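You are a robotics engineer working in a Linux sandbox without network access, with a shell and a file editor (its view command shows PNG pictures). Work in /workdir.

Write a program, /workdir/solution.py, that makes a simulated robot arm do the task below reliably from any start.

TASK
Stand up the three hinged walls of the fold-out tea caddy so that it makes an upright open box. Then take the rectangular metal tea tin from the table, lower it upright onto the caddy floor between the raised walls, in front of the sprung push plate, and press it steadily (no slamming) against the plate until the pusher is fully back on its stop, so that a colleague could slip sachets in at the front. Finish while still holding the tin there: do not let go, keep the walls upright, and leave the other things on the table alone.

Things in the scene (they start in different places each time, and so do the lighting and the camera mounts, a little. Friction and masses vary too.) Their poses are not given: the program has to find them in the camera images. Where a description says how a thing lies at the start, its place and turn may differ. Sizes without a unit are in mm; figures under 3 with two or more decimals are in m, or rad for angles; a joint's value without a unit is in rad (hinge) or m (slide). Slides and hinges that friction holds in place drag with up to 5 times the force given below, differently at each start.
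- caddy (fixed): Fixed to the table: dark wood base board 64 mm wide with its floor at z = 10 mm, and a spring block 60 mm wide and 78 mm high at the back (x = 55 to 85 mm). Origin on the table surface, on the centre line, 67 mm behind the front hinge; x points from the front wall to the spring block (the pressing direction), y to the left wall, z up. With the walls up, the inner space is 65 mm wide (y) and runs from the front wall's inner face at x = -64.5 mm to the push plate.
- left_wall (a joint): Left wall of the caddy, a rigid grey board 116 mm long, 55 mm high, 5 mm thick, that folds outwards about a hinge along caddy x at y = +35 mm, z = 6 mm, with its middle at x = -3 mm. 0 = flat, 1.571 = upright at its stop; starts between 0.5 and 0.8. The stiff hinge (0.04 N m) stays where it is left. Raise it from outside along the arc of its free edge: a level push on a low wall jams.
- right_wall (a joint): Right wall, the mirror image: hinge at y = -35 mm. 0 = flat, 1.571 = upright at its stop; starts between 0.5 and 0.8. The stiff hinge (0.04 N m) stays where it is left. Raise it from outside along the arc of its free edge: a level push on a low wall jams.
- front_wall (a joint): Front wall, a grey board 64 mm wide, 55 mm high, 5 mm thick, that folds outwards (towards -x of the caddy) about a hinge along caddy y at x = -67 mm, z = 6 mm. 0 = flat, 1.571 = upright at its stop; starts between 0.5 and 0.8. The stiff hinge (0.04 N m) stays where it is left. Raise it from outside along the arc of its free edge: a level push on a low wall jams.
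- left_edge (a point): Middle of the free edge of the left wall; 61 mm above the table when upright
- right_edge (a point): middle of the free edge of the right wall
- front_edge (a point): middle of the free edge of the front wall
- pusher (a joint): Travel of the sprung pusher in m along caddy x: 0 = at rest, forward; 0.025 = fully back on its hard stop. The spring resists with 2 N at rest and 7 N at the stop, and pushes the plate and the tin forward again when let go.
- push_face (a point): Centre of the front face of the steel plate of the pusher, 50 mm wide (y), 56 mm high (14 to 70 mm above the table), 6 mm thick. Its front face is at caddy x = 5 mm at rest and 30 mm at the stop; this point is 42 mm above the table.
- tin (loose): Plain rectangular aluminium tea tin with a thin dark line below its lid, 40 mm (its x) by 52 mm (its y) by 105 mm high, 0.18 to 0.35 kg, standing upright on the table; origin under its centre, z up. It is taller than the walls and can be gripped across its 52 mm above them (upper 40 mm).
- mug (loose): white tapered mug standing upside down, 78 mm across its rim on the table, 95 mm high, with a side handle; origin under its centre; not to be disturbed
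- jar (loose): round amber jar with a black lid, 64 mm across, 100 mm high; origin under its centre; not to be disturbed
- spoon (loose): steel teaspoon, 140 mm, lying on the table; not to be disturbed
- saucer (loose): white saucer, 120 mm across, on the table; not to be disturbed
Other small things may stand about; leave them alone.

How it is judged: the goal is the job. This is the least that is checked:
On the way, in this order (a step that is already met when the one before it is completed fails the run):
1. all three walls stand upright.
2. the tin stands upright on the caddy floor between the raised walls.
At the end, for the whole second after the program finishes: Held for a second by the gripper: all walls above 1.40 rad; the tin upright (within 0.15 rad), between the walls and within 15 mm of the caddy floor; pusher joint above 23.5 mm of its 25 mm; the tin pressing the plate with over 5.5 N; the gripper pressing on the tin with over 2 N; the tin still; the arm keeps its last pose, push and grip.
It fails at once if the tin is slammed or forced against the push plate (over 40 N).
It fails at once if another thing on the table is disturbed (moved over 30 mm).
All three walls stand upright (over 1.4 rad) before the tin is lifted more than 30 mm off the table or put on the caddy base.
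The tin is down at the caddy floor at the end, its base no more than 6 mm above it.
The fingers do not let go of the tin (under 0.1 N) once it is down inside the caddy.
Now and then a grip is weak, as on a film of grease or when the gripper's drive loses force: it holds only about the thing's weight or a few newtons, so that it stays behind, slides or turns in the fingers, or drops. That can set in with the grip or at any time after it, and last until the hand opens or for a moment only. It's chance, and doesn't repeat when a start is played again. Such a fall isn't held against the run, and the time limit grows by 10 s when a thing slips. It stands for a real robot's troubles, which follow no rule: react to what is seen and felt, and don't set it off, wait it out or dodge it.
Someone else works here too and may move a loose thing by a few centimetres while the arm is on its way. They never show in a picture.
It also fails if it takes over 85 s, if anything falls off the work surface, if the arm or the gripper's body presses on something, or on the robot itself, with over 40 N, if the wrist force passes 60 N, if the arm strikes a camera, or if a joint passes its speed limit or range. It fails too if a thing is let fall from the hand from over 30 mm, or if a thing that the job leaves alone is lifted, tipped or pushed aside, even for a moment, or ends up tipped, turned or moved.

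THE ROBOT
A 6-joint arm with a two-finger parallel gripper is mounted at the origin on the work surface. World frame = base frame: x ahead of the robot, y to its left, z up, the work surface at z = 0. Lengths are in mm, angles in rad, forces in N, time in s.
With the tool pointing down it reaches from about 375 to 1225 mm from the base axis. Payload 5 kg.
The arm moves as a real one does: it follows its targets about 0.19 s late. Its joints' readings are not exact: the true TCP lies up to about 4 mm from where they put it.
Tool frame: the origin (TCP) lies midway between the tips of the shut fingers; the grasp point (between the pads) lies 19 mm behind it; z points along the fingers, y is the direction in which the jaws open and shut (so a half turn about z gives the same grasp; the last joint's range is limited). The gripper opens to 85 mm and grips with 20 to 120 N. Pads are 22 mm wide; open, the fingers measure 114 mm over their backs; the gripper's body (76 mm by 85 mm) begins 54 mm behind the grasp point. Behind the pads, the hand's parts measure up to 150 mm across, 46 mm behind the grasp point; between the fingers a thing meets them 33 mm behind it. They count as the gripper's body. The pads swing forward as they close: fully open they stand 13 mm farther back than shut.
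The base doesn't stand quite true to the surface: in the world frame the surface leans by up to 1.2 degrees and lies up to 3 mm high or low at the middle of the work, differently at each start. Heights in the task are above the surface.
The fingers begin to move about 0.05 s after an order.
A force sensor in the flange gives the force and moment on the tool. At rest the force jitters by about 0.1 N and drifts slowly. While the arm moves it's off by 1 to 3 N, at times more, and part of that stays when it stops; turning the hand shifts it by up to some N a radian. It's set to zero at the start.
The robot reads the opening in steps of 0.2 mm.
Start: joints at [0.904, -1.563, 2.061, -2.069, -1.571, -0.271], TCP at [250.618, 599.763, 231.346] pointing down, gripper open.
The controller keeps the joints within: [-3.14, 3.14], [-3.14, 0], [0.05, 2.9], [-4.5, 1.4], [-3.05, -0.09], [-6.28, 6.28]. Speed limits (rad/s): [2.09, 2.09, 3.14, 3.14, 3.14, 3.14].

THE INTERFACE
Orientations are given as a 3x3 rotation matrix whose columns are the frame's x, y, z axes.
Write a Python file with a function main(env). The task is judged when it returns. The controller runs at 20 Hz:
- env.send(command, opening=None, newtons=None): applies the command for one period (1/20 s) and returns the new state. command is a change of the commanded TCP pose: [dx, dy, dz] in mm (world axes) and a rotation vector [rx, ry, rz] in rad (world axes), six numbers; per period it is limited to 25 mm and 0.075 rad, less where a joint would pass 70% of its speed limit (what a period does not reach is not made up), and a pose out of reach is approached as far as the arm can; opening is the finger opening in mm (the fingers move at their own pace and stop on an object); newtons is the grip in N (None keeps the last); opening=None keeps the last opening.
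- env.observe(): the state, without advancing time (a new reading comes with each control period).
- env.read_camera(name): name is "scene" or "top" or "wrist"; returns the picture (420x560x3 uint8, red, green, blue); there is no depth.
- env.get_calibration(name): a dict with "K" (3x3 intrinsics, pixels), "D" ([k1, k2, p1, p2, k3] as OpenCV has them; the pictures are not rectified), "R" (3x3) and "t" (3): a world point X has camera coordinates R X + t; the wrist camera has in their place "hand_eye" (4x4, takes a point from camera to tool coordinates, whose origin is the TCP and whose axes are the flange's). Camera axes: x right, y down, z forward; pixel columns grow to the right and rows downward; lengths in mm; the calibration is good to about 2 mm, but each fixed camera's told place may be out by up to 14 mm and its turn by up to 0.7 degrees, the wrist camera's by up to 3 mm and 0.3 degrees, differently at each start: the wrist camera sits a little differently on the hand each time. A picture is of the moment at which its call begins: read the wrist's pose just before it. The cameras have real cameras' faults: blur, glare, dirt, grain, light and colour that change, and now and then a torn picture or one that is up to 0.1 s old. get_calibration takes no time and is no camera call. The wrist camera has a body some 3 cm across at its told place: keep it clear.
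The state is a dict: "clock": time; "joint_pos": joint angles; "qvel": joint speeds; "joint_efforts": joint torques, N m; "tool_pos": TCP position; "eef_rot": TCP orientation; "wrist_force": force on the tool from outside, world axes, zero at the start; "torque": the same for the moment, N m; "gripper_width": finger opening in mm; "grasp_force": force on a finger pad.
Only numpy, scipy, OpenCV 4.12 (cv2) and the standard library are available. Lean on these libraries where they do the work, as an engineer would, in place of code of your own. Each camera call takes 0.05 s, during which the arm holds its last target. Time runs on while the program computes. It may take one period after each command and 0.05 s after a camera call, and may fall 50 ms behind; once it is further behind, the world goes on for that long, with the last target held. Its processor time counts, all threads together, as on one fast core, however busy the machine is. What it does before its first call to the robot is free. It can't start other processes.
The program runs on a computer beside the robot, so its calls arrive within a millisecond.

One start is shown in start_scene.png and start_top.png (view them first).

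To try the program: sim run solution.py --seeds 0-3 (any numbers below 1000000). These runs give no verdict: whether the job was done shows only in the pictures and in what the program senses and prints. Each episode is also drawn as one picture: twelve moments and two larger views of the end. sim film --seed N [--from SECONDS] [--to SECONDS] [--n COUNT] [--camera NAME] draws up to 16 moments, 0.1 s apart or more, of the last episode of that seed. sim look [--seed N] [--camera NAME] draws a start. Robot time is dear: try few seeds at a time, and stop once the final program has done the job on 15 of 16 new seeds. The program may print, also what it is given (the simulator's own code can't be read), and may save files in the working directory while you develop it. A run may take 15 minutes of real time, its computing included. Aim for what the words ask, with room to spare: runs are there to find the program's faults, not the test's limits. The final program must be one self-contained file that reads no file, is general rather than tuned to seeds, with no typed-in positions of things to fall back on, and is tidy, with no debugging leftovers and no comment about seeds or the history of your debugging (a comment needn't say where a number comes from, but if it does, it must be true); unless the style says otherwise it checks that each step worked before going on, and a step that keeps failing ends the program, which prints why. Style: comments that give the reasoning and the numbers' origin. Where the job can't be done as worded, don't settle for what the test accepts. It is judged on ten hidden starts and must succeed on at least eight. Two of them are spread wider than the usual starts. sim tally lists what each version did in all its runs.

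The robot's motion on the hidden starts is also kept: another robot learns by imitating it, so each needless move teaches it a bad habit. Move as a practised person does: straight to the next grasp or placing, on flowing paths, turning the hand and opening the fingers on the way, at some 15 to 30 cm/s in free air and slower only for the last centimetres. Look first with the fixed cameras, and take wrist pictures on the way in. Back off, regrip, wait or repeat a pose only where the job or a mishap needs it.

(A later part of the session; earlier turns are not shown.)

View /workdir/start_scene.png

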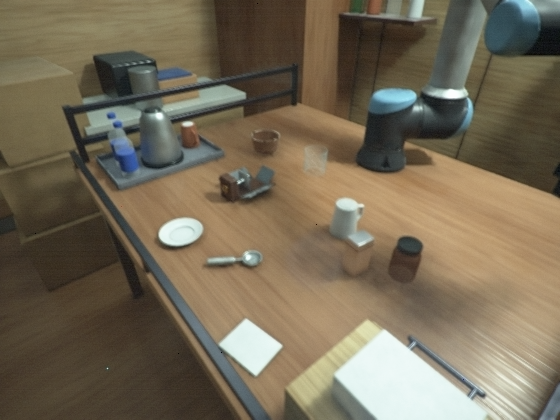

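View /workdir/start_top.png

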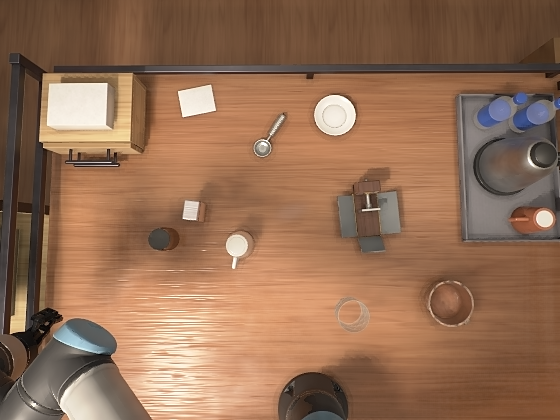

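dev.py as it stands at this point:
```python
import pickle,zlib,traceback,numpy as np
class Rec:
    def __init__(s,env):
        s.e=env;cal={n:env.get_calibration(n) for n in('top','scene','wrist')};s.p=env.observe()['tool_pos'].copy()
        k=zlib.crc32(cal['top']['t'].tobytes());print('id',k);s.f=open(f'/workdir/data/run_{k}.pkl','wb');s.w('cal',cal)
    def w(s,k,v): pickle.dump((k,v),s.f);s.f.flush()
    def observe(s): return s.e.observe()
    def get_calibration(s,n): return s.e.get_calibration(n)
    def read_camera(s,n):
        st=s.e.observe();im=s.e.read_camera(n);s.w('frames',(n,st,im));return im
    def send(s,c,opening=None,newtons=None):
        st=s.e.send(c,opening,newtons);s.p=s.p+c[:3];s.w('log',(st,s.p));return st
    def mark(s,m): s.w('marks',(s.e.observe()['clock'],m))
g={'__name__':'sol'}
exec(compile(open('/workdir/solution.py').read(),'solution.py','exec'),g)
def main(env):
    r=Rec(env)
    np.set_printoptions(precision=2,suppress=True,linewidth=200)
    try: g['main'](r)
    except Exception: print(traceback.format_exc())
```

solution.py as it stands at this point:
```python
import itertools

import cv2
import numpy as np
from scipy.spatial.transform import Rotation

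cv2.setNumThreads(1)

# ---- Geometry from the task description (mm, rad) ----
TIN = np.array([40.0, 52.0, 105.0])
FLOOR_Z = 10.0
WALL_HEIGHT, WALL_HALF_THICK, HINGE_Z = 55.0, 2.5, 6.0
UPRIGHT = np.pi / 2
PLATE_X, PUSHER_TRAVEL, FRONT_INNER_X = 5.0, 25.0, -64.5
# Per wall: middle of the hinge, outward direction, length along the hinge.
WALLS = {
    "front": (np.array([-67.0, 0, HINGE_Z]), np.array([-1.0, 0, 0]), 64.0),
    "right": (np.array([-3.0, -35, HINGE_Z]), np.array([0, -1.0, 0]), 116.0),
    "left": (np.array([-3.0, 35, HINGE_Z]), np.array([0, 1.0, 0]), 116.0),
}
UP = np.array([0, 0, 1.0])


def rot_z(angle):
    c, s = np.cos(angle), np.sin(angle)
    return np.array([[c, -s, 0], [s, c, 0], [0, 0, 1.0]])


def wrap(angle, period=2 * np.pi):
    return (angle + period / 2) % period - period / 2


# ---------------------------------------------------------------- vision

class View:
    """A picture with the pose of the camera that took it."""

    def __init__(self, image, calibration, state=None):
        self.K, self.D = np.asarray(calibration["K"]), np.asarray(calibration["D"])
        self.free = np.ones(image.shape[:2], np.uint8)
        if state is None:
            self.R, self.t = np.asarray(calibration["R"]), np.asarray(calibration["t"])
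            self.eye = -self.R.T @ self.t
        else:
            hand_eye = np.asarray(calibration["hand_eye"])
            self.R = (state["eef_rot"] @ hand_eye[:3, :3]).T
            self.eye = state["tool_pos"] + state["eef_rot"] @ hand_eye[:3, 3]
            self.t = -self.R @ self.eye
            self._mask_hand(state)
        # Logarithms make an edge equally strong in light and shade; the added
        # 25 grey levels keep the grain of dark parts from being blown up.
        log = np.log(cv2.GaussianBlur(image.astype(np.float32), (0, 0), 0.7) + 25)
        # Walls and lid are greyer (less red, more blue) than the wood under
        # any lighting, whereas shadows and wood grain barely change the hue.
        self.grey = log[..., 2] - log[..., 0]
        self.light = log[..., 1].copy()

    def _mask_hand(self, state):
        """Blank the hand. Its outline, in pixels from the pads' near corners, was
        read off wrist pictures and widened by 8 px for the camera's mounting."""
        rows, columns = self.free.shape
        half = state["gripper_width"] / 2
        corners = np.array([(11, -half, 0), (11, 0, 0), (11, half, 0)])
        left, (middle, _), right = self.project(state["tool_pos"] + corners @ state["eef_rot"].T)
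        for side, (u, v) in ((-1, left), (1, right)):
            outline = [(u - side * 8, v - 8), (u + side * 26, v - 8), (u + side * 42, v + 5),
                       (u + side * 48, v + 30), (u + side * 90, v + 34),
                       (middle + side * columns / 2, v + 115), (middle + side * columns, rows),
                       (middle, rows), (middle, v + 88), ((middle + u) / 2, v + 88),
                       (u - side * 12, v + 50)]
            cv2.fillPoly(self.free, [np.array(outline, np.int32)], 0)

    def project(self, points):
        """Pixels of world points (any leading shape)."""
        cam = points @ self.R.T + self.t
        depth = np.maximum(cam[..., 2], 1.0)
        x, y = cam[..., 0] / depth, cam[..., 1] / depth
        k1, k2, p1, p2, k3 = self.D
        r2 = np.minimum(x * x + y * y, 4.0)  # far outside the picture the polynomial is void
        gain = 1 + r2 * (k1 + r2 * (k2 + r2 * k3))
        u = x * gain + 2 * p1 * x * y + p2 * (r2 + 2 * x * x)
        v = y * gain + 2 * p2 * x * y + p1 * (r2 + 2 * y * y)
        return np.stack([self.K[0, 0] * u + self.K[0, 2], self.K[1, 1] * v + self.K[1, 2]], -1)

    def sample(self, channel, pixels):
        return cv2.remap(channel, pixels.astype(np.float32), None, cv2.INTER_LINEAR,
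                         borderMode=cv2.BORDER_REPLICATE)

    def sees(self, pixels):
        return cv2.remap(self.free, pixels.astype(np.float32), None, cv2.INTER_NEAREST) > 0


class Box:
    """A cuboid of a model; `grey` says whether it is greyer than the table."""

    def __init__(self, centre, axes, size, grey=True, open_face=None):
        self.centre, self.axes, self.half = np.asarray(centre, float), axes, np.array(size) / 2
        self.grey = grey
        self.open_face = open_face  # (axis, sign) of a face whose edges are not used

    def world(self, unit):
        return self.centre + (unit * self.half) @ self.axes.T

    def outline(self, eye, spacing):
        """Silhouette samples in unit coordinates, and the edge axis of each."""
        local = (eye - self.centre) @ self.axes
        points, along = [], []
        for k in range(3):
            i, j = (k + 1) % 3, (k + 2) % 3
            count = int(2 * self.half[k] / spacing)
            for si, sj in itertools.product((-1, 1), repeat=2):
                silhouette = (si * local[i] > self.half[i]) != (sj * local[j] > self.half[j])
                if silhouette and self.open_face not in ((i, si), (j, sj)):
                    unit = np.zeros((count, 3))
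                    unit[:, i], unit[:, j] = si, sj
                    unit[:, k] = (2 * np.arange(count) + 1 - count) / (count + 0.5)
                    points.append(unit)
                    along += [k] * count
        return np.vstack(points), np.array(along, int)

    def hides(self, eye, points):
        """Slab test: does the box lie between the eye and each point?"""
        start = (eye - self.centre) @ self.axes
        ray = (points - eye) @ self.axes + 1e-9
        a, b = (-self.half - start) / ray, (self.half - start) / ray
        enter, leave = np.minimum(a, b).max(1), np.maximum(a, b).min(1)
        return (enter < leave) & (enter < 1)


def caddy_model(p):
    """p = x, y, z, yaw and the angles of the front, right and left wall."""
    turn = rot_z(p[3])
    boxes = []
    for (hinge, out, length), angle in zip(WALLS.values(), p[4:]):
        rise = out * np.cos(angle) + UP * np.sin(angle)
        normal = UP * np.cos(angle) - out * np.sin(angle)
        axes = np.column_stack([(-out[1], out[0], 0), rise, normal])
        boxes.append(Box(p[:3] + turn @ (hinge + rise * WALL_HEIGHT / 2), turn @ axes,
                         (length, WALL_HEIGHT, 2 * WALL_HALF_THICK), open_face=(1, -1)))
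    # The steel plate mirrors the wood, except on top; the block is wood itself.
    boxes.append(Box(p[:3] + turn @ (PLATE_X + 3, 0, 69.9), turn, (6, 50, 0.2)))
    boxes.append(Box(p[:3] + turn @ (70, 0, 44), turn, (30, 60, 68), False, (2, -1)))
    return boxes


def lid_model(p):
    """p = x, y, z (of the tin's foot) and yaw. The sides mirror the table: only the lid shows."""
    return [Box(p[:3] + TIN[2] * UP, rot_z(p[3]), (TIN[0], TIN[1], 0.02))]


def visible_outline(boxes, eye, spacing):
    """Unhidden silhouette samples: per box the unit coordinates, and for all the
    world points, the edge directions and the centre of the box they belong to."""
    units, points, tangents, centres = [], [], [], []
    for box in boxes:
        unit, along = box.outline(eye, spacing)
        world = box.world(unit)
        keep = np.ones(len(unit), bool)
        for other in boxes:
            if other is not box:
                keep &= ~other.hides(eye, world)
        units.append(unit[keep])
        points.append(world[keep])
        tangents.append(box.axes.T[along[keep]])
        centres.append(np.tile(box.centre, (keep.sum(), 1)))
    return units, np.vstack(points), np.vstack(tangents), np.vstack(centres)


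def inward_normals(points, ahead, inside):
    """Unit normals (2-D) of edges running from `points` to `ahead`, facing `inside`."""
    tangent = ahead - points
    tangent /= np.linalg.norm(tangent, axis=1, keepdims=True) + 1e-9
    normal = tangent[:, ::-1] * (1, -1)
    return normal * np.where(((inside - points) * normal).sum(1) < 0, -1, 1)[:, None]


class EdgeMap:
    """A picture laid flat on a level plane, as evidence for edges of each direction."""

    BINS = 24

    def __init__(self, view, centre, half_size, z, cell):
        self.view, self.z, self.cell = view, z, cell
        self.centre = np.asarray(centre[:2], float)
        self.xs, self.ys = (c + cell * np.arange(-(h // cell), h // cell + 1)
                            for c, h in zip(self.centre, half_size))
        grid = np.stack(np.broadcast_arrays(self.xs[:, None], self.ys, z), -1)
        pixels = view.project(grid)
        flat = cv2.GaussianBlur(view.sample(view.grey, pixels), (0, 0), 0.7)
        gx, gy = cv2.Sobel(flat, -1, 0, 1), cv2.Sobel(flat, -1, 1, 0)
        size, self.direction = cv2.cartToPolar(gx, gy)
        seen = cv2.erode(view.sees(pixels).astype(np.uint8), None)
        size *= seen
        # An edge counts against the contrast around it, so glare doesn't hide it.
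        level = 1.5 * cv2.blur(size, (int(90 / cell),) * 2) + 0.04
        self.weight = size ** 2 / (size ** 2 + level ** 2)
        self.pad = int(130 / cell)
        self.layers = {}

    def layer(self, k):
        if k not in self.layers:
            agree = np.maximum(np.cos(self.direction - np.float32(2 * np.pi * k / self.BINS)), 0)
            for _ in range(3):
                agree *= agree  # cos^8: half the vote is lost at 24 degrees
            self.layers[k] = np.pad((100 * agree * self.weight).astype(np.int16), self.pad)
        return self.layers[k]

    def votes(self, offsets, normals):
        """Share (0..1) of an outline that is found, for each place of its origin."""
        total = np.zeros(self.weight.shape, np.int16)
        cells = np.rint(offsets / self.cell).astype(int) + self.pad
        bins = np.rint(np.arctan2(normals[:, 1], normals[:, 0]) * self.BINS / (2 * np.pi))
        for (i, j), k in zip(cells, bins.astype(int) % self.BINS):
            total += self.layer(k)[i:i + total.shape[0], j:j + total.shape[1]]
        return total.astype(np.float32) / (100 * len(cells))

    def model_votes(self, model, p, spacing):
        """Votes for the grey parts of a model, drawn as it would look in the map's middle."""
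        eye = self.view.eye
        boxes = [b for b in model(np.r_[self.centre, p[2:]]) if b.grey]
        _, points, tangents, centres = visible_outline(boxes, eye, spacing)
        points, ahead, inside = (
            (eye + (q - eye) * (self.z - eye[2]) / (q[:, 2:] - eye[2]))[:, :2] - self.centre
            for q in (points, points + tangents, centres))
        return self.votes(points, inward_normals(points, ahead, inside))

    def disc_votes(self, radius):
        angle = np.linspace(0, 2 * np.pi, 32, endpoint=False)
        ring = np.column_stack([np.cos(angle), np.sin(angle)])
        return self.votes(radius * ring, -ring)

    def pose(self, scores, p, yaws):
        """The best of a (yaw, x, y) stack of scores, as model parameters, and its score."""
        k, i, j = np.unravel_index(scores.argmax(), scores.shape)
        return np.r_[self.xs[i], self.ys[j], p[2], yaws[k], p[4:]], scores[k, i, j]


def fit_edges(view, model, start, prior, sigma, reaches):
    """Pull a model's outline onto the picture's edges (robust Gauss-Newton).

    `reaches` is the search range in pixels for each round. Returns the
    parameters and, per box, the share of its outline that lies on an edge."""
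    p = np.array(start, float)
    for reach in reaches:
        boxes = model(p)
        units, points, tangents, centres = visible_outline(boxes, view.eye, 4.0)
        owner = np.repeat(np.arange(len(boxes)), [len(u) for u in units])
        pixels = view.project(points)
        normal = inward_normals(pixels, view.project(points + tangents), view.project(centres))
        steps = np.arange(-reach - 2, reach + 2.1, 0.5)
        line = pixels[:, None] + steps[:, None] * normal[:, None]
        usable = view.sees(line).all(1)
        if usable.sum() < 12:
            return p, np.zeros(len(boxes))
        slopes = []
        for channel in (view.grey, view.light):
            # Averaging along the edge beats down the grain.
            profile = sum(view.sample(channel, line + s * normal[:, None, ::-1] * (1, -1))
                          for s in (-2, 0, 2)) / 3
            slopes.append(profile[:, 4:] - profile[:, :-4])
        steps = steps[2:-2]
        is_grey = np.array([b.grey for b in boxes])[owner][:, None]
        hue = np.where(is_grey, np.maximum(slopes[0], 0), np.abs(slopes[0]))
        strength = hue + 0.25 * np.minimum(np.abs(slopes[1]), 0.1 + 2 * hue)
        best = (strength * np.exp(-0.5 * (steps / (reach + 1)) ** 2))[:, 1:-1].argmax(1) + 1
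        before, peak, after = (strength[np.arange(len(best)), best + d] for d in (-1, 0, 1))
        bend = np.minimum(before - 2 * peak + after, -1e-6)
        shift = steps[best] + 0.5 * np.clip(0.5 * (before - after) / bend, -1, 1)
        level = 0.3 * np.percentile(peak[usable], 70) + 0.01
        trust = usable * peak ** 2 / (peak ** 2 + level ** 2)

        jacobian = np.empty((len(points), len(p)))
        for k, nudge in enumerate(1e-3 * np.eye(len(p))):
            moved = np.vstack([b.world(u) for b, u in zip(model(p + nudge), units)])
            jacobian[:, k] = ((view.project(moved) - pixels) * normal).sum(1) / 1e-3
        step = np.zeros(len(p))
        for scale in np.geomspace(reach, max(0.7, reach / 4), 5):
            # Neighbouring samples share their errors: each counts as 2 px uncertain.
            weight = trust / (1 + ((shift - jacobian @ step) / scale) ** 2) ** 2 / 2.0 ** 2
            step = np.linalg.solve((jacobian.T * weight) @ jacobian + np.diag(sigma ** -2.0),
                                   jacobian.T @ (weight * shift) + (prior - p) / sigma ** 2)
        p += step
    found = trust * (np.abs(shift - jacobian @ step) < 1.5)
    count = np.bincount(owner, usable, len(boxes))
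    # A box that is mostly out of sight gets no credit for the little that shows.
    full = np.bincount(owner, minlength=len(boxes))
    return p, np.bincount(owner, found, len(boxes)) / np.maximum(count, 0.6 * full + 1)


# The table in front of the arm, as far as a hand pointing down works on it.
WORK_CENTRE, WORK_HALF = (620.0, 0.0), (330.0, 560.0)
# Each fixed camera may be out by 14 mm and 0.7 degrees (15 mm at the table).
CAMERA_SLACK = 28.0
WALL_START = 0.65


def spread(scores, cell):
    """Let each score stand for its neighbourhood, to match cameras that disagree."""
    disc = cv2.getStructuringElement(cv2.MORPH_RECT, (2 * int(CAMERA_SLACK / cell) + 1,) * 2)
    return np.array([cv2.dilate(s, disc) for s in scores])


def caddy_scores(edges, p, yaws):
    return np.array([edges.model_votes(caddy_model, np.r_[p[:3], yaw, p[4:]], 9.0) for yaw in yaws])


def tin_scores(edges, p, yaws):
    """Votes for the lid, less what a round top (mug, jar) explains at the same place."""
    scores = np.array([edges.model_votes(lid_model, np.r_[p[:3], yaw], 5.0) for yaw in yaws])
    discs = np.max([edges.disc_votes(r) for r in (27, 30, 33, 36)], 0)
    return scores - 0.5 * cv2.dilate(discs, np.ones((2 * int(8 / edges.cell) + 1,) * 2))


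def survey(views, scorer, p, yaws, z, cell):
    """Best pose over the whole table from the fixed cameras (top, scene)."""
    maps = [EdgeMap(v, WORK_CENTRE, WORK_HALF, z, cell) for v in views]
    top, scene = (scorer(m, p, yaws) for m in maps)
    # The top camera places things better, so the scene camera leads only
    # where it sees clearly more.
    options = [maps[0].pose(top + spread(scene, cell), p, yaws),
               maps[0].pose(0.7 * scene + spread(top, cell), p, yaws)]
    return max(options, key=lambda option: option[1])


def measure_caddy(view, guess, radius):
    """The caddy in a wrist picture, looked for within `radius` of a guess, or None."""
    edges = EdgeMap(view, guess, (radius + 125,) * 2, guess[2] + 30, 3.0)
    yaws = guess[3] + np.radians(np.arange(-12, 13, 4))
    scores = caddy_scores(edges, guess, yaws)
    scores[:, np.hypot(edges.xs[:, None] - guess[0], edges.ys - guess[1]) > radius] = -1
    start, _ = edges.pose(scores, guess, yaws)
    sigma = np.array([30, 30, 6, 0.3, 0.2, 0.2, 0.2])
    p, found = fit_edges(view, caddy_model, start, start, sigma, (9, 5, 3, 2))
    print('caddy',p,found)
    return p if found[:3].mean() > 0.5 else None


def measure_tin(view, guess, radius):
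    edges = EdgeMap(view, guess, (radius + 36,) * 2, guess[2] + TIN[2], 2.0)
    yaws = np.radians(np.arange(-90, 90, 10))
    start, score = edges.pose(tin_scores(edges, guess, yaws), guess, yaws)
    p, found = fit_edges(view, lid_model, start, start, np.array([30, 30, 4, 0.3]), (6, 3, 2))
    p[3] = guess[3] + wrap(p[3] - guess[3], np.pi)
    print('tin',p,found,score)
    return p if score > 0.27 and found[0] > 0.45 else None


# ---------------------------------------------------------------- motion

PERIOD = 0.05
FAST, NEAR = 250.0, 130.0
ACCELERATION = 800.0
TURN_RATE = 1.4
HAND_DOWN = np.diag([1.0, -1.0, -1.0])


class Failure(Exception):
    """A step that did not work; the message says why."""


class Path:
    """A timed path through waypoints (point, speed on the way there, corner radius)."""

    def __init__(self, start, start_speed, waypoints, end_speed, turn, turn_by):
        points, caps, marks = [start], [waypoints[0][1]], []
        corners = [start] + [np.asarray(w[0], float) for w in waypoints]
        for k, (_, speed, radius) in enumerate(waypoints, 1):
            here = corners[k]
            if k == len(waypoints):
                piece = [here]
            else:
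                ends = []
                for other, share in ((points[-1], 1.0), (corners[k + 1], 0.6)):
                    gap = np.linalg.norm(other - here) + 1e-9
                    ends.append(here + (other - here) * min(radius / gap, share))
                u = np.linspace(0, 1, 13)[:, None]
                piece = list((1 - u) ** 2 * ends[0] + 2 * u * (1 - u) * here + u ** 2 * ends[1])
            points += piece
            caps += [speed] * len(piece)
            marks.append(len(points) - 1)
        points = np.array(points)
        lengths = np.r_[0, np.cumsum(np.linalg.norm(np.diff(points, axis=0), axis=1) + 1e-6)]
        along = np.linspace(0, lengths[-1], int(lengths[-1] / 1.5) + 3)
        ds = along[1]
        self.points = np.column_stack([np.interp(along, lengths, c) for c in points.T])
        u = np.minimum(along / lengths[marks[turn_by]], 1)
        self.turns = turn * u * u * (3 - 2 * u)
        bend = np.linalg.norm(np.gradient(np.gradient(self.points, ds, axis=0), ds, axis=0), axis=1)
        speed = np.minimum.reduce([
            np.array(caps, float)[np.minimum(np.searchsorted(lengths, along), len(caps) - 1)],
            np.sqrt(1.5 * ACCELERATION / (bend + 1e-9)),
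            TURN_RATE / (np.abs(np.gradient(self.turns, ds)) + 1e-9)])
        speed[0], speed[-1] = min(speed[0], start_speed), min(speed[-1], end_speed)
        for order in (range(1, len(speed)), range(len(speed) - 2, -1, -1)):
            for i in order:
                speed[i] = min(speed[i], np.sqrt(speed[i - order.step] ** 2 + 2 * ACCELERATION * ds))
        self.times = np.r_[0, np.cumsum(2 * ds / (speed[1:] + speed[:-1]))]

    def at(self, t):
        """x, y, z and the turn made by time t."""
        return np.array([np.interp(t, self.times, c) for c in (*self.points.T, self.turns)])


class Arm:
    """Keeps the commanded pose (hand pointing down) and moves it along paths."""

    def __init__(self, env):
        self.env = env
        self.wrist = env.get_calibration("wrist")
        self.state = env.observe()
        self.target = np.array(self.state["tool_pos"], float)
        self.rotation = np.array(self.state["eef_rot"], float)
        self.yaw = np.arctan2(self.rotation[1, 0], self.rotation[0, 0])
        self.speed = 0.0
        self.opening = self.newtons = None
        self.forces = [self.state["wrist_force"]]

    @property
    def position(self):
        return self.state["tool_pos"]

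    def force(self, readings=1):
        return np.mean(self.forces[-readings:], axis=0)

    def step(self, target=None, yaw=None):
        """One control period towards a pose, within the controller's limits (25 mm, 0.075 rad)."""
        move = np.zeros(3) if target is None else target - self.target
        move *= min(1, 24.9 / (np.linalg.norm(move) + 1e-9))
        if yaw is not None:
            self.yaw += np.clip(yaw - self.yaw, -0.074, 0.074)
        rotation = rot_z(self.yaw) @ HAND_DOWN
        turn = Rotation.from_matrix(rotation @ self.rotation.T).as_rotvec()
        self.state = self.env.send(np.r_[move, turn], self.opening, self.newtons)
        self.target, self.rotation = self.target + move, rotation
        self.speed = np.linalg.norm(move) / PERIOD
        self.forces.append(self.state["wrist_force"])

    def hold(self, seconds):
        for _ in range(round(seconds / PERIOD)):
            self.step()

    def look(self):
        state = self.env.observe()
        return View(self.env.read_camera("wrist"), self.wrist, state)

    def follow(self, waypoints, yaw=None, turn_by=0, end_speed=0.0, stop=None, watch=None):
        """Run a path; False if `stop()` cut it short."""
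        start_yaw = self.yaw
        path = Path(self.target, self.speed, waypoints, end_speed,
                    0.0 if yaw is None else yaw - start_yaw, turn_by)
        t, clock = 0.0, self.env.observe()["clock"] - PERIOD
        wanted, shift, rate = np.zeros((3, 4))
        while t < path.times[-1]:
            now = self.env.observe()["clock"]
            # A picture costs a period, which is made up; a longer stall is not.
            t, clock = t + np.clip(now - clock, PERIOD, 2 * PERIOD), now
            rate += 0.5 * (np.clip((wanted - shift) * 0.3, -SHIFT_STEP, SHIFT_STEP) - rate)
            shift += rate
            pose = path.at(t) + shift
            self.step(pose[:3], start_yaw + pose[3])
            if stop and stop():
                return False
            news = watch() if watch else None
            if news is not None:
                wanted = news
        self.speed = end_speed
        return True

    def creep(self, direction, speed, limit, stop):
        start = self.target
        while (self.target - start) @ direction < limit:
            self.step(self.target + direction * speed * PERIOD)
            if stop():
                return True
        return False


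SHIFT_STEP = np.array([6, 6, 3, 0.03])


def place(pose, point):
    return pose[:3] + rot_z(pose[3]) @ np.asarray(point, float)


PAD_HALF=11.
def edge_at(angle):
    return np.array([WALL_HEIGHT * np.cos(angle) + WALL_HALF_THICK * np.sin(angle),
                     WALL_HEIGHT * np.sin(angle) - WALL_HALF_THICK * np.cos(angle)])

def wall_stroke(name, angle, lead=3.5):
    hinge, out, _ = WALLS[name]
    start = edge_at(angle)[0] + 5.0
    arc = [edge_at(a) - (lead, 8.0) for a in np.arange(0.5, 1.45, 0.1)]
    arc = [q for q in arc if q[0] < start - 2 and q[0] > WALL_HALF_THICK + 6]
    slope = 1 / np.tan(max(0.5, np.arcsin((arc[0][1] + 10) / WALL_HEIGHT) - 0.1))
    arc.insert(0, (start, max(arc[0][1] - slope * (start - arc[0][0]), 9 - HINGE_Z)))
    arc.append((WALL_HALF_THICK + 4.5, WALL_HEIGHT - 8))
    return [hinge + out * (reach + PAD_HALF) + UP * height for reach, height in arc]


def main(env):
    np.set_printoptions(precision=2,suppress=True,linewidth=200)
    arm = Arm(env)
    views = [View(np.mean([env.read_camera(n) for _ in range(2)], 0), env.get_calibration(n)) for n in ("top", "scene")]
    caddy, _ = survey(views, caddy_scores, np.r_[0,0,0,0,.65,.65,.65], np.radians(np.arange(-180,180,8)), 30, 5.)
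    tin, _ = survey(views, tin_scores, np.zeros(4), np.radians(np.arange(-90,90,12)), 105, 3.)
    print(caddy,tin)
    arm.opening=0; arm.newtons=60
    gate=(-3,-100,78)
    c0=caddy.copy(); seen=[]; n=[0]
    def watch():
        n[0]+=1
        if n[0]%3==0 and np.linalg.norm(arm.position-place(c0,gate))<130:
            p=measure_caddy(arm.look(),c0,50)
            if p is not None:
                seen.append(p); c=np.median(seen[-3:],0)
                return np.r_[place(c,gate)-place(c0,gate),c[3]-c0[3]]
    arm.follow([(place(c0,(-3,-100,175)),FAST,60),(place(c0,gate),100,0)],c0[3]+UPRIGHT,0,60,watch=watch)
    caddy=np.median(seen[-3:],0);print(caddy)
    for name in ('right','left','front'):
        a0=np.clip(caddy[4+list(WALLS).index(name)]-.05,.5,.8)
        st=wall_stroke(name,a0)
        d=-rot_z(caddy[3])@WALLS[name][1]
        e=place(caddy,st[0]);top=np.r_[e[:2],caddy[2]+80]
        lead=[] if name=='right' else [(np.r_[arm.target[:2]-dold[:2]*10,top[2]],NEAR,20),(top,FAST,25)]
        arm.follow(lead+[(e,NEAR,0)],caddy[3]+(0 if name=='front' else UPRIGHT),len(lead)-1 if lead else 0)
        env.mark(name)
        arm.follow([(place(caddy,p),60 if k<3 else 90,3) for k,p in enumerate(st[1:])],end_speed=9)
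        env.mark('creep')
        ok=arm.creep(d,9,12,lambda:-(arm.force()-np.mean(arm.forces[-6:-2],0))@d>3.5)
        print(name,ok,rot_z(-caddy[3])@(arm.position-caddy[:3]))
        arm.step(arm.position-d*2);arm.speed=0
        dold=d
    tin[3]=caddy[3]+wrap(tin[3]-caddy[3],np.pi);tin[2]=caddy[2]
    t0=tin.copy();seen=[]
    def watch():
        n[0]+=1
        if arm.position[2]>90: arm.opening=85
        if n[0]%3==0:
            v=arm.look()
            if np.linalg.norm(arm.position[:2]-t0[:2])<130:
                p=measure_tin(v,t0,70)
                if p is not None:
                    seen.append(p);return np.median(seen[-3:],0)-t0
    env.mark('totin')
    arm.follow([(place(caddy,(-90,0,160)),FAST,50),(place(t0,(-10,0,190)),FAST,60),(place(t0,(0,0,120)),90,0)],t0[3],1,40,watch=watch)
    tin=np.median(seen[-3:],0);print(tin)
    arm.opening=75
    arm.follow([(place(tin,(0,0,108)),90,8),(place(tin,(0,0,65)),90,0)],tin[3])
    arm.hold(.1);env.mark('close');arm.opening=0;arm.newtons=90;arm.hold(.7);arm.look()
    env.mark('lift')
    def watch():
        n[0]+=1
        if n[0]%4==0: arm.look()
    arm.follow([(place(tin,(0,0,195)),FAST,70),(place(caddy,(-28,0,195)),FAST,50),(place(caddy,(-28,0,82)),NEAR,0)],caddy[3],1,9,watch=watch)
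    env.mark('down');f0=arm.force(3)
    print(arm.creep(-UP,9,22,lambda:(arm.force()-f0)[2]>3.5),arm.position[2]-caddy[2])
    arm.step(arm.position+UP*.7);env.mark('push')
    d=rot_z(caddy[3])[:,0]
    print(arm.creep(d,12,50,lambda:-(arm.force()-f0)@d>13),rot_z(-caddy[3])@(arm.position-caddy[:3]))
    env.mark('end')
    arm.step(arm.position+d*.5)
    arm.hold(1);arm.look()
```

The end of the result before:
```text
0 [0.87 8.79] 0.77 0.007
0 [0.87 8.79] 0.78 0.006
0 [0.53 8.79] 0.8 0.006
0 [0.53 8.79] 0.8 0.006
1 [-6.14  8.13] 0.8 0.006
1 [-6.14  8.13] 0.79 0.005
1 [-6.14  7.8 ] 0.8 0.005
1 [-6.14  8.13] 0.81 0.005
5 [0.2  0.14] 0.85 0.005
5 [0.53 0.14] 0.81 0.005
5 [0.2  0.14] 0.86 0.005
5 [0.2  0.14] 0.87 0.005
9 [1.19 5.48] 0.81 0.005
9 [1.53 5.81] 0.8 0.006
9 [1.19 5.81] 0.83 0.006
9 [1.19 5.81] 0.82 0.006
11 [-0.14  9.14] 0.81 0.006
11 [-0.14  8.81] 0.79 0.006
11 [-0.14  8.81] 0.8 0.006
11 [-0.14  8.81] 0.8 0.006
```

```bash
cd /workdir; python3 - <<'E'
s=open('vis.py').read()
s=s.replace("corners = np.array([(11, -half, 0), (11, 0, 0), (11, half, 0)])","back = -13 * (half / 42.5) ** 2  # the pads swing back as they open\n        corners = np.array([(PAD_HALF, y, back) for y in (-half, 0, half)])")
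s=s.replace("UP = np.array([0, 0, 1.0])","PAD_HALF = 11.0\nUP = np.array([0, 0, 1.0])")
s=s[:s.index("    found = trust *")]+'''    found = trust * (np.abs(shift - jacobian @ step) < 1.5)
    return p, [(unit, found[owner == k], usable[owner == k]) for k, unit in enumerate(units)]


def share(found, usable):
    """Part of an outline that lies on an edge; what is mostly out of sight gets little credit."""
    return found.sum() / max(usable.sum(), 0.6 * len(usable), 1)


'''
s=s.replace("return p, np.zeros(len(boxes))","return p, None")
a=s.index("    def model_votes"); b=s.index("    def pose(self")
s=s[:a]+s[b:]
s+='''def caddy_scores(edges, p, yaws):
    """Votes for the caddy's grey parts, drawn as they would look in the map's middle."""
    eye, scores = edges.view.eye, []
    for yaw in yaws:
        boxes = [b for b in caddy_model(np.r_[edges.centre, p[2], yaw, p[4:]]) if b.grey]
        _, points, tangents, centres = visible_outline(boxes, eye, 9.0)
        points, ahead, inside = (
            (eye + (q - eye) * (edges.z - eye[2]) / (q[:, 2:] - eye[2]))[:, :2] - edges.centre
            for q in (points, points + tangents, centres))
        scores.append(edges.votes(points, inward_normals(points, ahead, inside)))
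    return np.array(scores)


def tin_scores(edges, size, yaws):
    """Votes for a grey rectangle. Its weakest side counts extra, so that corners of
    larger things lose, and what a round top (mug, jar) explains is taken off."""
    scores = []
    for yaw in yaws:
        axes, sides = rot_z(yaw)[:2, :2].T, []
        for k, sign in itertools.product((0, 1), (-1, 1)):
            along = np.linspace(-0.4, 0.4, 8)[:, None] * size[1 - k] * axes[1 - k]
            sides.append(edges.votes(along + sign * size[k] / 2 * axes[k],
                                     np.tile(-sign * axes[k], (8, 1))))
        scores.append((np.mean(sides, 0) + np.min(sides, 0)) / 2)
    angle = np.linspace(0, 2 * np.pi, 32, endpoint=False)
    ring = np.column_stack([np.cos(angle), np.sin(angle)])
    discs = np.max([edges.votes(r * ring, -ring) for r in (27, 30, 33, 36)], 0)
    return np.array(scores) - 0.4 * cv2.dilate(discs, np.ones((2 * int(8 / edges.cell) + 1,) * 2))


# The table in front of the arm, as far as a hand pointing down works on it.
WORK_CENTRE, WORK_HALF = (620.0, 0.0), (330.0, 560.0)
# Each fixed camera may be out by 14 mm and 0.7 degrees (some 14 mm at the table).
CAMERA_SLACK = 28.0
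TIN_YAWS = np.radians(np.arange(-90, 90, 10))


def survey(views, scorer, p, yaws, z, cell, ruled_out=()):
    """Best pose over the whole table from the top and the scene camera, and its score."""
    maps = [EdgeMap(v, WORK_CENTRE, WORK_HALF, z, cell) for v in views]
    top, scene = (scorer(m) for m in maps)
    for centre, radius in ruled_out:
        inside = maps[0].distance(centre) < radius
        top[:, inside] = scene[:, inside] = 0
    window = np.ones((2 * int(CAMERA_SLACK / cell) + 1,) * 2)
    near_top, near_scene = (np.array([cv2.dilate(s, window) for s in stack]) for stack in (top, scene))
    # One camera places the thing and the other backs it up from nearby. The top
    # camera is the better judge: the scene camera leads only where glare blinds it.
    options = [maps[0].pose(top + near_scene, p, yaws), maps[0].pose(0.9 * scene + 0.9 * near_top, p, yaws)]
    return max(options, key=lambda option: option[1])


def survey_caddy(views):
    p, yaws = np.r_[0, 0, 0, 0, [0.65] * 3], np.radians(np.arange(-180, 180, 8))
    return survey(views, lambda edges: caddy_scores(edges, p, yaws), p, yaws, 30.0, 5.0)


def survey_tin(views, table, ruled_out):
    return survey(views, lambda edges: tin_scores(edges, TIN, TIN_YAWS),
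                  np.array([0, 0, table, 0]), TIN_YAWS, table + TIN[2], 3.0, ruled_out)


def measure_caddy(view, guess, radius):
    """The caddy in a wrist picture, looked for within `radius` of a guess, or None."""
    edges = EdgeMap(view, guess, (radius + 125,) * 2, guess[2] + 30, 3.0)
    yaws = guess[3] + np.radians(np.arange(-12, 13, 4))
    scores = caddy_scores(edges, guess, yaws)
    scores[:, edges.distance(guess) > radius] = -1
    start, _ = edges.pose(scores, guess, yaws)
    sigma = np.array([30, 30, 6, 0.3, 0.2, 0.2, 0.2])
    p, outlines = fit_edges(view, caddy_model, start, start, sigma, (9, 5, 3, 2))
    if outlines is None:
        return None
    quality = np.mean([share(found, usable) for _, found, usable in outlines[:3]])
    debug('caddy', p, quality)
    return p if quality > 0.5 else None


def measure_tin(view, guess, radius):
    """The standing tin in a wrist picture, within `radius` of a guess, or None."""
    edges = EdgeMap(view, guess, (radius + 36,) * 2, guess[2] + TIN[2], 2.5)
    start, score = edges.pose(tin_scores(edges, TIN, TIN_YAWS), guess, TIN_YAWS)
    p, outlines = fit_edges(view, lid_model, start, start, np.array([30, 30, 6, 0.3]), (6, 3, 2))
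    if outlines is None:
        return None
    unit, found, usable = outlines[0]
    sides = [share(found[unit[:, k] == s], usable[unit[:, k] == s]) for k in (0, 1) for s in (-1, 1)]
    p[3] = guess[3] + wrap(p[3] - guess[3], np.pi)
    debug('tin', p, np.array(sides), round(score, 2))
    return p if score > 0.2 and np.mean(sides) > 0.4 else None


def fingertip_pixel(images, expected):
    """Where the shut fingertips show, near the pixel `expected`, and the match's quality."""
    zoom, reach, origin = 3, 14, np.array([42, 8])
    # Shoulders, pad sides and the slot between the pads, in pixels from the
    # middle of the tips, traced from a wrist picture.
    shapes = [(0.0, [(-24, 9.5), (23.7, 9.5), (28.7, 13.8), (34, 32), (-30.5, 32), (-28.3, 13.8)]),
              (0.75, [(-13.7, 0), (13.2, 0), (19.8, 30), (-14.3, 30)]),
              (0.0, [(-2.8, 0), (2.8, 0), (7.3, 32), (0.3, 32)])]
    drawing = np.ones((40 * zoom, 84 * zoom), np.float32)
    for shade, outline in shapes:
        cv2.fillPoly(drawing, [np.rint((origin + outline) * zoom * 16).astype(np.int32)], shade, shift=4)
    u, v = corner = np.rint(expected).astype(int) - origin - reach
    # The median over a moving hand's pictures wipes out what lies behind the fingers.
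    crop = np.median([im[v:v + 40 + 2 * reach, u:u + 84 + 2 * reach, :2].mean(2) for im in images], 0)
    patch = cv2.resize(np.log(crop + 25).astype(np.float32), None, fx=zoom, fy=zoom)
    drawing, patch = (cv2.GaussianBlur(a, (0, 0), 2) - cv2.GaussianBlur(a, (0, 0), 9)
                      for a in (drawing, patch))
    _, quality, _, where = cv2.minMaxLoc(cv2.matchTemplate(patch, drawing, cv2.TM_CCOEFF_NORMED))
    return corner + origin + (np.array(where) + 0.5) / zoom - 0.5, quality


def debug(*a):
    print(*a)

'''
s=s.replace("    def pose(self, scores","    def distance(self, point):\n        return np.hypot(self.xs[:, None] - point[0], self.ys - point[1])\n\n    def pose(self, scores")
s=s.replace('        self.K, self.D = np','        self.image, self.state = image, state\n        self.K, self.D = np')
open('vis.py','w').write(s)

m=open('mot.py').read()
m=m[m.index('# ---------------------------------------------------------------- motion'):m.index('class Arm:')]
m=m.replace("FAST, NEAR = 250.0, 130.0","FAST, NEAR = 260.0, 140.0")
m+='''class Arm:
    """Keeps the commanded pose (hand pointing down) and moves it along paths."""

    def __init__(self, env):
        self.env = env
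        self.wrist = dict(env.get_calibration("wrist"))
        self.state = env.observe()
        self.target = np.array(self.state["tool_pos"], float)
        self.rotation = np.array(self.state["eef_rot"], float)
        self.yaw = np.arctan2(self.rotation[1, 0], self.rotation[0, 0])
        self.speed = 0.0
        self.opening = self.newtons = None
        self.history = [self.state]

    @property
    def position(self):
        return self.state["tool_pos"]

    def mean(self, key, first, last=None):
        """Mean of a reading from `first` to `last` periods ago."""
        return np.mean([s[key] for s in self.history[-first:last and -last]], axis=0)

    def jolt(self, key="wrist_force"):
        """Change of a reading against a moment ago, which is free of the sensor's drift."""
        return self.state[key] - self.mean(key, 7, 3) if len(self.history) > 7 else np.zeros(3)

    def step(self, target=None, yaw=None):
        """One control period towards a pose."""
        move = np.zeros(3) if target is None else target - self.target
        turn = 0.0 if yaw is None else yaw - self.yaw
        # What the controller cuts off is lost to this bookkeeping, so stay under its
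        # limits: 25 mm, 0.075 rad, and 70% of the base's and the last joint's speed.
        swing = np.cross(self.target, move)[2] / (self.target[:2] @ self.target[:2])
        excess = max(1, np.linalg.norm(move) / 24, abs(turn) / 0.074, abs(swing) / 0.065,
                     abs(turn - swing) / 0.1)
        move, self.yaw = move / excess, self.yaw + turn / excess
        rotation = rot_z(self.yaw) @ HAND_DOWN
        twist = Rotation.from_matrix(rotation @ self.rotation.T).as_rotvec()
        self.state = self.env.send(np.r_[move, twist], self.opening, self.newtons)
        self.target, self.rotation = self.target + move, rotation
        self.speed = np.linalg.norm(move) / PERIOD
        self.history.append(self.state)

    def hold(self, seconds):
        for _ in range(round(seconds / PERIOD)):
            self.step()

    def halt(self, relief=0.0):
        """Take the command back to where the lagging arm is now."""
        self.step(self.position + relief)
        self.speed = 0.0

    def look(self):
        state = self.env.observe()
        return View(self.env.read_camera("wrist"), self.wrist, state)

    def follow(self, waypoints, yaw=None, turn_by=0, end_speed=0.0, stop=None, tracker=None):
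        """Run a path; False if `stop()` cut it short."""
        start_yaw = self.yaw
        path = Path(self.target, self.speed, waypoints, end_speed,
                    0.0 if yaw is None else yaw - start_yaw, turn_by)
        t, ticks, clock = 0.0, 0, self.env.observe()["clock"] - PERIOD
        shift, rate = np.zeros((2, 4))
        while t < path.times[-1]:
            now = self.env.observe()["clock"]
            # A picture costs a period, made up half before and half after it.
            t, clock, ticks = t + np.clip(now - clock, PERIOD, 2 * PERIOD), now, ticks + 1
            shoot = tracker and ticks % tracker.every == 0 and tracker.wants_picture()
            if tracker:
                rate += 0.6 * (np.clip(0.35 * (tracker.shift - shift), -SHIFT_STEP, SHIFT_STEP) - rate)
                shift += rate
            pose = path.at(t + (PERIOD / 2 if shoot else 0)) + shift
            self.step(pose[:3], start_yaw + pose[3])
            if stop and stop():
                return False
            if np.linalg.norm(self.jolt()) > BUMP:
                self.halt()
                raise Failure("the hand ran into something")
            if shoot:
                tracker.see(self.look())
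        self.speed = end_speed
        return True

    def creep(self, direction, speed, limit, stop):
        """Feel the way along a direction; False if `limit` is reached before `stop()`."""
        start = self.target
        while (self.target - start) @ direction < limit:
            self.step(self.target + direction * speed * PERIOD)
            if stop():
                return True
        return False


SHIFT_STEP = np.array([6, 6, 3, 0.03])
BUMP = 25.0
FEEL = 9.0
GRIP_Z = 68.0


def place(pose, point):
    return pose[:3] + rot_z(pose[3]) @ np.asarray(point, float)


def local(pose, point):
    return rot_z(-pose[3]) @ (point - pose[:3])


class Tracker:
    """Refines a thing's pose from wrist pictures taken on the way to it."""

    every = 3

    def __init__(self, arm, measure, guess, goal, sight, radius):
        self.arm, self.measure, self.goal, self.sight, self.radius = arm, measure, goal, sight, radius
        self.guess = self.pose = guess
        self.seen, self.fresh = [], False
        self.shift = np.zeros(4)

    def wants_picture(self):
        return np.linalg.norm((self.arm.position - place(self.pose, self.goal))[:2]) < self.sight

    def see(self, view):
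        p = self.measure(view, self.pose, self.radius)
        self.fresh = p is not None
        if self.fresh:
            self.seen.append(p)
            self.pose = np.median(self.seen[-3:], 0)
            self.shift = np.r_[place(self.pose, self.goal) - place(self.guess, self.goal),
                               self.pose[3] - self.guess[3]]

    def sure(self):
        """The last picture showed the thing, and where the ones before it did."""
        if not self.fresh or len(self.seen) < 2:
            return False
        gap = np.abs(self.seen[-1] - self.seen[-2])
        return gap[:2].max() < 3 and gap[3] < 0.06


class TipFinder:
    every = 4
    shift = np.zeros(4)
    def __init__(self, arm, then):
        self.arm, self.then, self.images = arm, then, []
        self.every = then.every
    shift = property(lambda self: self.then.shift)
    def wants_picture(self):
        return self.arm.state["gripper_width"] < 0.5 if len(self.images) < 3 else self.then.wants_picture()
    def see(self, view):
        if len(self.images) == 3:
            return self.then.see(view)
        self.images.append(view.image)
        if len(self.images) == 3:
            tip = view.state["tool_pos"] + view.state["eef_rot"] @ (PAD_HALF, 0, 0)
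            expected = view.project(tip)
            pixel, quality = fingertip_pixel(self.images, expected)
            debug('tips', pixel - expected, quality)
            if quality > 0.5:
                depth = (view.R @ tip + view.t)[2]
                hand_eye = np.array(self.arm.wrist["hand_eye"])
                hand_eye[:3, 3] -= hand_eye[:3, :2] @ ((pixel - expected) / np.diag(view.K)[:2] * depth)
                self.arm.wrist["hand_eye"] = hand_eye


def edge_at(angle):
    """Reach and height, from the hinge, of the outer corner of a wall's free edge."""
    return np.array([WALL_HEIGHT * np.cos(angle) + WALL_HALF_THICK * np.sin(angle),
                     WALL_HEIGHT * np.sin(angle) - WALL_HALF_THICK * np.cos(angle)])


def wall_stroke(name, angle):
    hinge, out, _ = WALLS[name]
    base = hinge if name == "front" else np.r_[-25, hinge[1:]]
    start = edge_at(angle)[0] + 5.0
    arc = [edge_at(a) - (3.5, 8.0) for a in np.arange(0.5, 1.45, 0.1)]
    arc = [q for q in arc if WALL_HALF_THICK + 5 < q[0] < start - 2]
    slope = 1 / np.tan(max(0.5, np.arcsin((arc[0][1] + 10) / WALL_HEIGHT) - 0.1))
    arc.insert(0, (start, max(arc[0][1] - slope * (start - arc[0][0]), 9 - HINGE_Z)))
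    arc.append((WALL_HALF_THICK + 3.5, WALL_HEIGHT - 8))
    return [base + out * (reach + PAD_HALF) + UP * height for reach, height in arc]


class Snap:
    every=4;shift=np.zeros(4)
    def wants_picture(self): return True
    def see(self,v): pass

def main(env):
    arm = Arm(env)
    views = [View(np.mean([env.read_camera(n) for _ in range(2)], 0), env.get_calibration(n)) for n in ("top", "scene")]
    caddy, s1 = survey_caddy(views)
    tin, s2 = survey_tin(views, 0, [(caddy, 120)])
    print(caddy,s1,tin,s2)
    arm.opening=0; arm.newtons=60
    gate=(-25,-98,70)
    tr=Tracker(arm,measure_caddy,caddy,gate,60,50)
    arm.follow([(place(caddy,(-25,-98,185)),FAST,60),(place(caddy,gate),100,0)],caddy[3]+UPRIGHT,0,70,tracker=TipFinder(arm,tr))
    print('sure',tr.sure())
    caddy=tr.pose.copy();print(caddy);errs={}
    for name in ('right','left','front'):
        a0=np.clip(caddy[4+list(WALLS).index(name)]-.05,.5,.8)
        st=wall_stroke(name,a0)
        hinge,out,_=WALLS[name]
        d=-rot_z(caddy[3])@out
        e=place(caddy,st[0]);top=np.r_[e[:2],caddy[2]+80]
        lead=[] if name=='right' else [(np.r_[arm.target[:2]-dold[:2]*10,top[2]],NEAR,20),(top,FAST,25)]
        arm.follow(lead+[(e,NEAR,0)],caddy[3]+(0 if name=='front' else UPRIGHT),len(lead)-1 if lead else 0)
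        env.mark(name)
        arm.follow([(place(caddy,p),60 if k<3 else 90,3) for k,p in enumerate(st[1:])],end_speed=FEEL)
        env.mark('creep')
        ok=arm.creep(d,FEEL,12,lambda:np.cross(UP,d)@arm.jolt('torque')/.27>2.5)
        err=(local(caddy,arm.position)-hinge)@out-WALL_HALF_THICK-PAD_HALF+.3
        print(name,ok,round(err,2))
        caddy[:3]-=d*err*(.5 if name=='left' else 1)
        arm.halt(-d*2)
        dold=d
    tin[3]=caddy[3]+wrap(tin[3]-caddy[3],np.pi);tin[2]=caddy[2]
    env.mark('totin')
    tr=Tracker(arm,measure_tin,tin,(0,0,0),70,70)
    def opener():
        if arm.position[2]>caddy[2]+75: arm.opening=85
    arm.follow([(place(caddy,(-90,0,155)),FAST,50),(place(tin,(-12,0,190)),FAST,50),(place(tin,(0,0,114)),90,0)],tin[3],1,70,stop=opener,tracker=tr)
    print('sure',tr.sure())
    for _ in range(6):
        if tr.sure(): break
        arm.hold(.1);tr.see(arm.look())
    tin=tr.pose;print(tin)
    arm.opening=66
    arm.follow([(place(tin,(0,0,106)),90,6),(place(tin,(0,0,GRIP_Z)),100,0)],tin[3])
    arm.hold(.1);env.mark('close');f00=arm.mean('wrist_force',3);arm.opening=0;arm.newtons=70;arm.hold(.3);arm.look()
    print('drift',arm.position-arm.target)
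    env.mark('lift')
    ok=arm.follow([(place(tin,(0,0,GRIP_Z+130)),FAST,65),(place(caddy,(-25,0,GRIP_Z+130)),FAST,50),(place(caddy,(-25,0,GRIP_Z+FLOOR_Z+6)),NEAR,0)],caddy[3],1,FEEL,tracker=Snap(),stop=lambda:arm.state['gripper_width']<45)
    if not ok:
        print('LOST');arm.halt();arm.hold(1);arm.look();env.read_camera('top');env.read_camera('scene');return
    env.mark('down');f0=arm.mean('wrist_force',6)
    ok=arm.creep(-UP,FEEL,16,lambda:arm.jolt()[2]>3.5)
    print('floor',ok,arm.position[2]-caddy[2]-GRIP_Z-FLOOR_Z)
    f0=arm.mean('wrist_force',8,2)
    arm.halt(UP*.2);env.mark('push')
    d=rot_z(caddy[3])[:,0];n=0;done=0
    while done<10 and n<120:
        f=arm.state['wrist_force']-f0;push=-f@d;x=local(caddy,arm.target)[0];n+=1
        v=25 if x<4 else 7
        if push>11 and not done: 
            done=1;print('stop',local(caddy,arm.position),push);arm.step(arm.target+d*((arm.position-arm.target)@d+.3));env.mark('stop');continue
        if done: done+=1;v=np.clip((15-push)*.3,-3,3)
        if x>20:break
        arm.step(arm.target+d*v*PERIOD+UP*np.clip((f[2]-1.5)*.006,-.05,.1))
        if n%6==0: arm.look()
    env.mark('end');print('end',local(caddy,arm.position),push,f[2],arm.state['grasp_force'])
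    arm.look()
'''
open('mot.py','w').write(m)
E
cat vis.py mot.py > solution.py; sim run dev.py --seeds 0-3
```

```text
seed 0: stopped at 18.00 s: the force at the wrist passed 60 N (18.0 s, 0.25 s of it while the program computed)
  peaks (forces smoothed over 0.04 s; joint_speed as a share of its limit): {'wrist_N': 64.8, 'joint_speed': 0.46}
  printed:
    id 1167986001
    [ 625.   -210.      0.     -0.35    0.65    0.65    0.65] 0.9307792 [593.   192.     0.    -1.57] 0.6374688
    tips [0.87 8.79] 0.7337427139282227
    caddy [ 616.68 -209.2    -1.99   -0.3     0.7     0.76    0.74] 0.5140643808069792
    caddy [ 618.13 -210.42   -6.49   -0.3     0.58    0.73    0.63] 0.5726931555229321
    caddy [ 617.67 -210.21   -5.61   -0.3     0.62    0.81    0.67] 0.5309107323424224
    caddy [ 617.74 -209.99   -5.24   -0.3     0.63    0.8     0.65] 0.510980772661567
    caddy [ 617.91 -209.57   -5.09   -0.3     0.59    0.79    0.63] 0.4626016370765964
    sure False
    [ 617.74 -210.21   -5.61   -0.3     0.62    0.8     0.65]
    right True 0.76
    left True -0.04
    front True -0.31
    tin [587.26 182.8   -5.67  -1.48] [0.   0.7  0.   0.49] 0.1
    tin [606.4  265.67  -6.18  -0.06] [0.24 0.62 0.   0.  ] 0.06
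    tin [585.84 183.76  -5.79  -1.56] [0.28 0.42 0.03 0.65] 0.14
    tin [586.1  183.    -6.43  -1.55] [0.37 0.34 0.26 0.71] 0.14
    sure False
    tin [585.86 186.38  -9.69  -1.51] [0.72 0.53 0.32 0.56] 0.16
    tin [585.74 186.65  -9.55  -1.5 ] [0.72 0.59 0.34 0.61] 0.11
    tin [585.72 186.47  -8.86  -1.5 ] [0.73 0.56 0.29 0.58] 0.11
    tin [585.81 186.44  -8.73  -1.5 ] [0.73 0.59 0.41 0.6 ] 0.11
    tin [585.83 186.42  -8.7   -1.5 ] [0.73 0.56 0.39 0.57] 0.12
    tin [585.81 186.46  -8.9   -1.5 ] [0.73 0.52 0.42 0.58] 0.12
    [593.   192.    -5.61  -1.57]
seed 1: ran (18.77 s, 0.27 s of it while the program computed)
  peaks (forces smoothed over 0.04 s; joint_speed as a share of its limit): {'wrist_N': 24.65, 'joint_speed': 0.45}
  printed:
    id 292654729
    [625.    50.     0.     0.21   0.65   0.65   0.65] 0.96274436 [431.   408.     0.    -1.05] 0.74968755
    tips [-6.14  8.13] 0.8000370860099792
    caddy [634.43  30.26  -5.49   0.26   0.74   0.65   0.64] 0.8602460913680957
    caddy [634.92  30.61  -6.88   0.27   0.71   0.52   0.61] 0.7612599446886338
    caddy [634.28  31.55  -6.71   0.26   0.71   0.65   0.58] 0.793340849185611
    caddy [634.2   31.53  -6.67   0.26   0.71   0.68   0.54] 0.7389610436671216
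    caddy [633.95  32.16  -6.56   0.26   0.68   0.66   0.57] 0.6922113175946052
    sure True
    [634.2   31.55  -6.67   0.26   0.71   0.66   0.57]
    right True 0.71
    left True -0.03
    front True 0.01
    tin [440.97 390.9   -9.3   -0.97] [0.   0.83 0.88 0.83] 0.53
    tin [439.28 394.9  -13.52  -0.98] [0.85 0.83 0.87 0.9 ] 0.6
    tin [438.73 392.86 -13.77  -0.97] [0.39 0.86 0.78 0.92] 0.58
    tin [438.25 393.23 -12.74  -0.96] [0.3  0.86 0.39 0.93] 0.28
    sure True
    [438.73 393.23 -13.52  -0.97]
    drift [0.83 0.38 1.14]
    Traceback (most recent call last):
      File "/workdir/dev.py", line 19, in main
        try: g['main'](r)
             ~~~~~~~~~^^^
      File "solution.py", line 686, in main
        ok=arm.follow([(place(tin,(0,0,GRIP_Z+130)),FAST,65),(place(caddy,(-25,0,GRIP_Z+130)),FAST,50),(place(caddy,(-25,0,GRIP_Z+FLOOR_Z+6)),NEAR,0)],caddy[3],1,FEEL,tracker=Snap(),stop=lambda:arm.state['gripper_width']<45)
      File "solution.py", line 532, in follow
        raise Failure("the hand ran into something")
    sol.Failure: the hand ran into something
seed 2: ran (27.4 s, 0.25 s of it while the program computed)
  peaks (forces smoothed over 0.04 s; joint_speed as a share of its limit): {'wrist_N': 15.67, 'joint_speed': 0.41}; upsets: ['tin was moved 19 mm at 15.8 s']
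  printed:
    id 3539640286
    [ 690.   -165.      0.     -0.21    0.65    0.65    0.65] 0.8796104 [605.  270.    0.    0.7] 0.5094375
    tips [-0.8   8.81] 0.7722309231758118
    caddy [ 680.36 -176.94   -9.22   -0.26    0.62    0.76    0.79] 0.7848457871821889
    caddy [ 681.03 -176.53  -10.95   -0.26    0.54    0.76    0.81] 0.8076674696107548
    caddy [ 681.   -176.02  -10.34   -0.26    0.54    0.76    0.67] 0.7582902302455548
    caddy [ 680.73 -176.51  -10.52   -0.26    0.55    0.78    0.67] 0.7057627520619524
    caddy [ 680.87 -175.67   -9.82   -0.26    0.54    0.76    0.66] 0.632038967936423
    sure True
    [ 680.87 -176.02  -10.34   -0.26    0.54    0.76    0.67]
    right True 0.76
    left True 0.16
    front True 0.95
    tin [612.5  255.34  -2.97   0.64] [0.68 0.84 0.34 0.69] 0.26
    tin [611.4  254.5   -5.73   0.66] [0.76 0.84 0.7  0.81] 0.38
    tin [610.69 253.14  -9.65   0.67] [0.91 0.82 0.73 0.87] 0.58
    tin [561.86 363.47  -5.43   1.18] [0.78 0.2  0.32 0.23] 0.04
    sure False
    tin [609.98 216.62  -5.44   1.63] [0.12 0.   0.55 0.51] 0.04
    tin [609.95 226.65  -8.89   1.5 ] [0.3  0.03 0.78 0.34] 0.04
    tin [566.01 362.09  -5.18   1.2 ] [0.77 0.19 0.51 0.  ] 0.05
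    tin [566.01 362.11  -5.12   1.2 ] [0.72 0.19 0.51 0.  ] 0.05
    tin [566.06 362.1   -5.1    1.2 ] [0.72 0.18 0.51 0.  ] 0.05
    tin [565.9  362.17  -5.42   1.2 ] [0.72 0.19 0.51 0.  ] 0.05
    [611.4  254.5   -5.73   0.66]
    drift [0.55 0.1  0.78]
    floor True -0.06197575503429675
    stop [10.49  0.24 77.93] 11.908701499502058
    end [10.28  0.26 77.96] 7.518042390697424 1.4612576896254295 73.70575189590454
seed 3: ran (27.0 s, 0.25 s of it while the program computed)
  peaks (forces smoothed over 0.04 s; joint_speed as a share of its limit): {'wrist_N': 20.45, 'joint_speed': 0.38}; upsets: ['tin was moved 25 mm at 15.2 s']
  printed:
    id 3450707701
    [ 535.   -115.      0.      0.07    0.65    0.65    0.65] 0.9302597 [647.   288.     0.     0.52] 0.78900003
    tips [-1.47  5.13] 0.6494634747505188
    caddy [ 535.57 -113.02   -7.21    0.04    0.72    0.7     0.54] 0.7736069812602278
    caddy [ 535.7  -111.83   -8.56    0.04    0.7     0.7     0.51] 0.7587699558366049
    caddy [ 535.88 -111.29   -9.03    0.04    0.69    0.69    0.5 ] 0.7155360964493056
    caddy [ 535.95 -110.86   -9.14    0.04    0.67    0.68    0.51] 0.6788723036275986
    sure True
    [ 535.88 -111.29   -9.03    0.04    0.69    0.69    0.51]
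    right True 0.22
    left True 0.02
    front True 0.98
    tin [637.55 316.84  -8.3    0.53] [0.05 0.85 0.88 0.85] 0.64
    tin [636.46 315.63  -9.21   0.52] [0.   0.82 0.9  0.89] 0.6
    tin [635.89 317.46  -9.03   0.5 ] [0.89 0.83 0.44 0.87] 0.6
    sure True
    [636.46 316.84  -9.03   0.52]
    drift [0.69 0.17 1.12]
    floor True -3.151614791993893
    stop [12.63  0.16 75.68] 14.236171618766866
    end [12.46  0.27 75.71] 7.959993035387681 -0.11290858416991378 73.97938013076782
seed 0 drawn, picture: /workdir/pics/film_25_0.png
seed 1 drawn, picture: /workdir/pics/film_25_1.png
seed 2 drawn, picture: /workdir/pics/film_25_2.png
seed 3 drawn, picture: /workdir/pics/film_25_3.png
4 run
```

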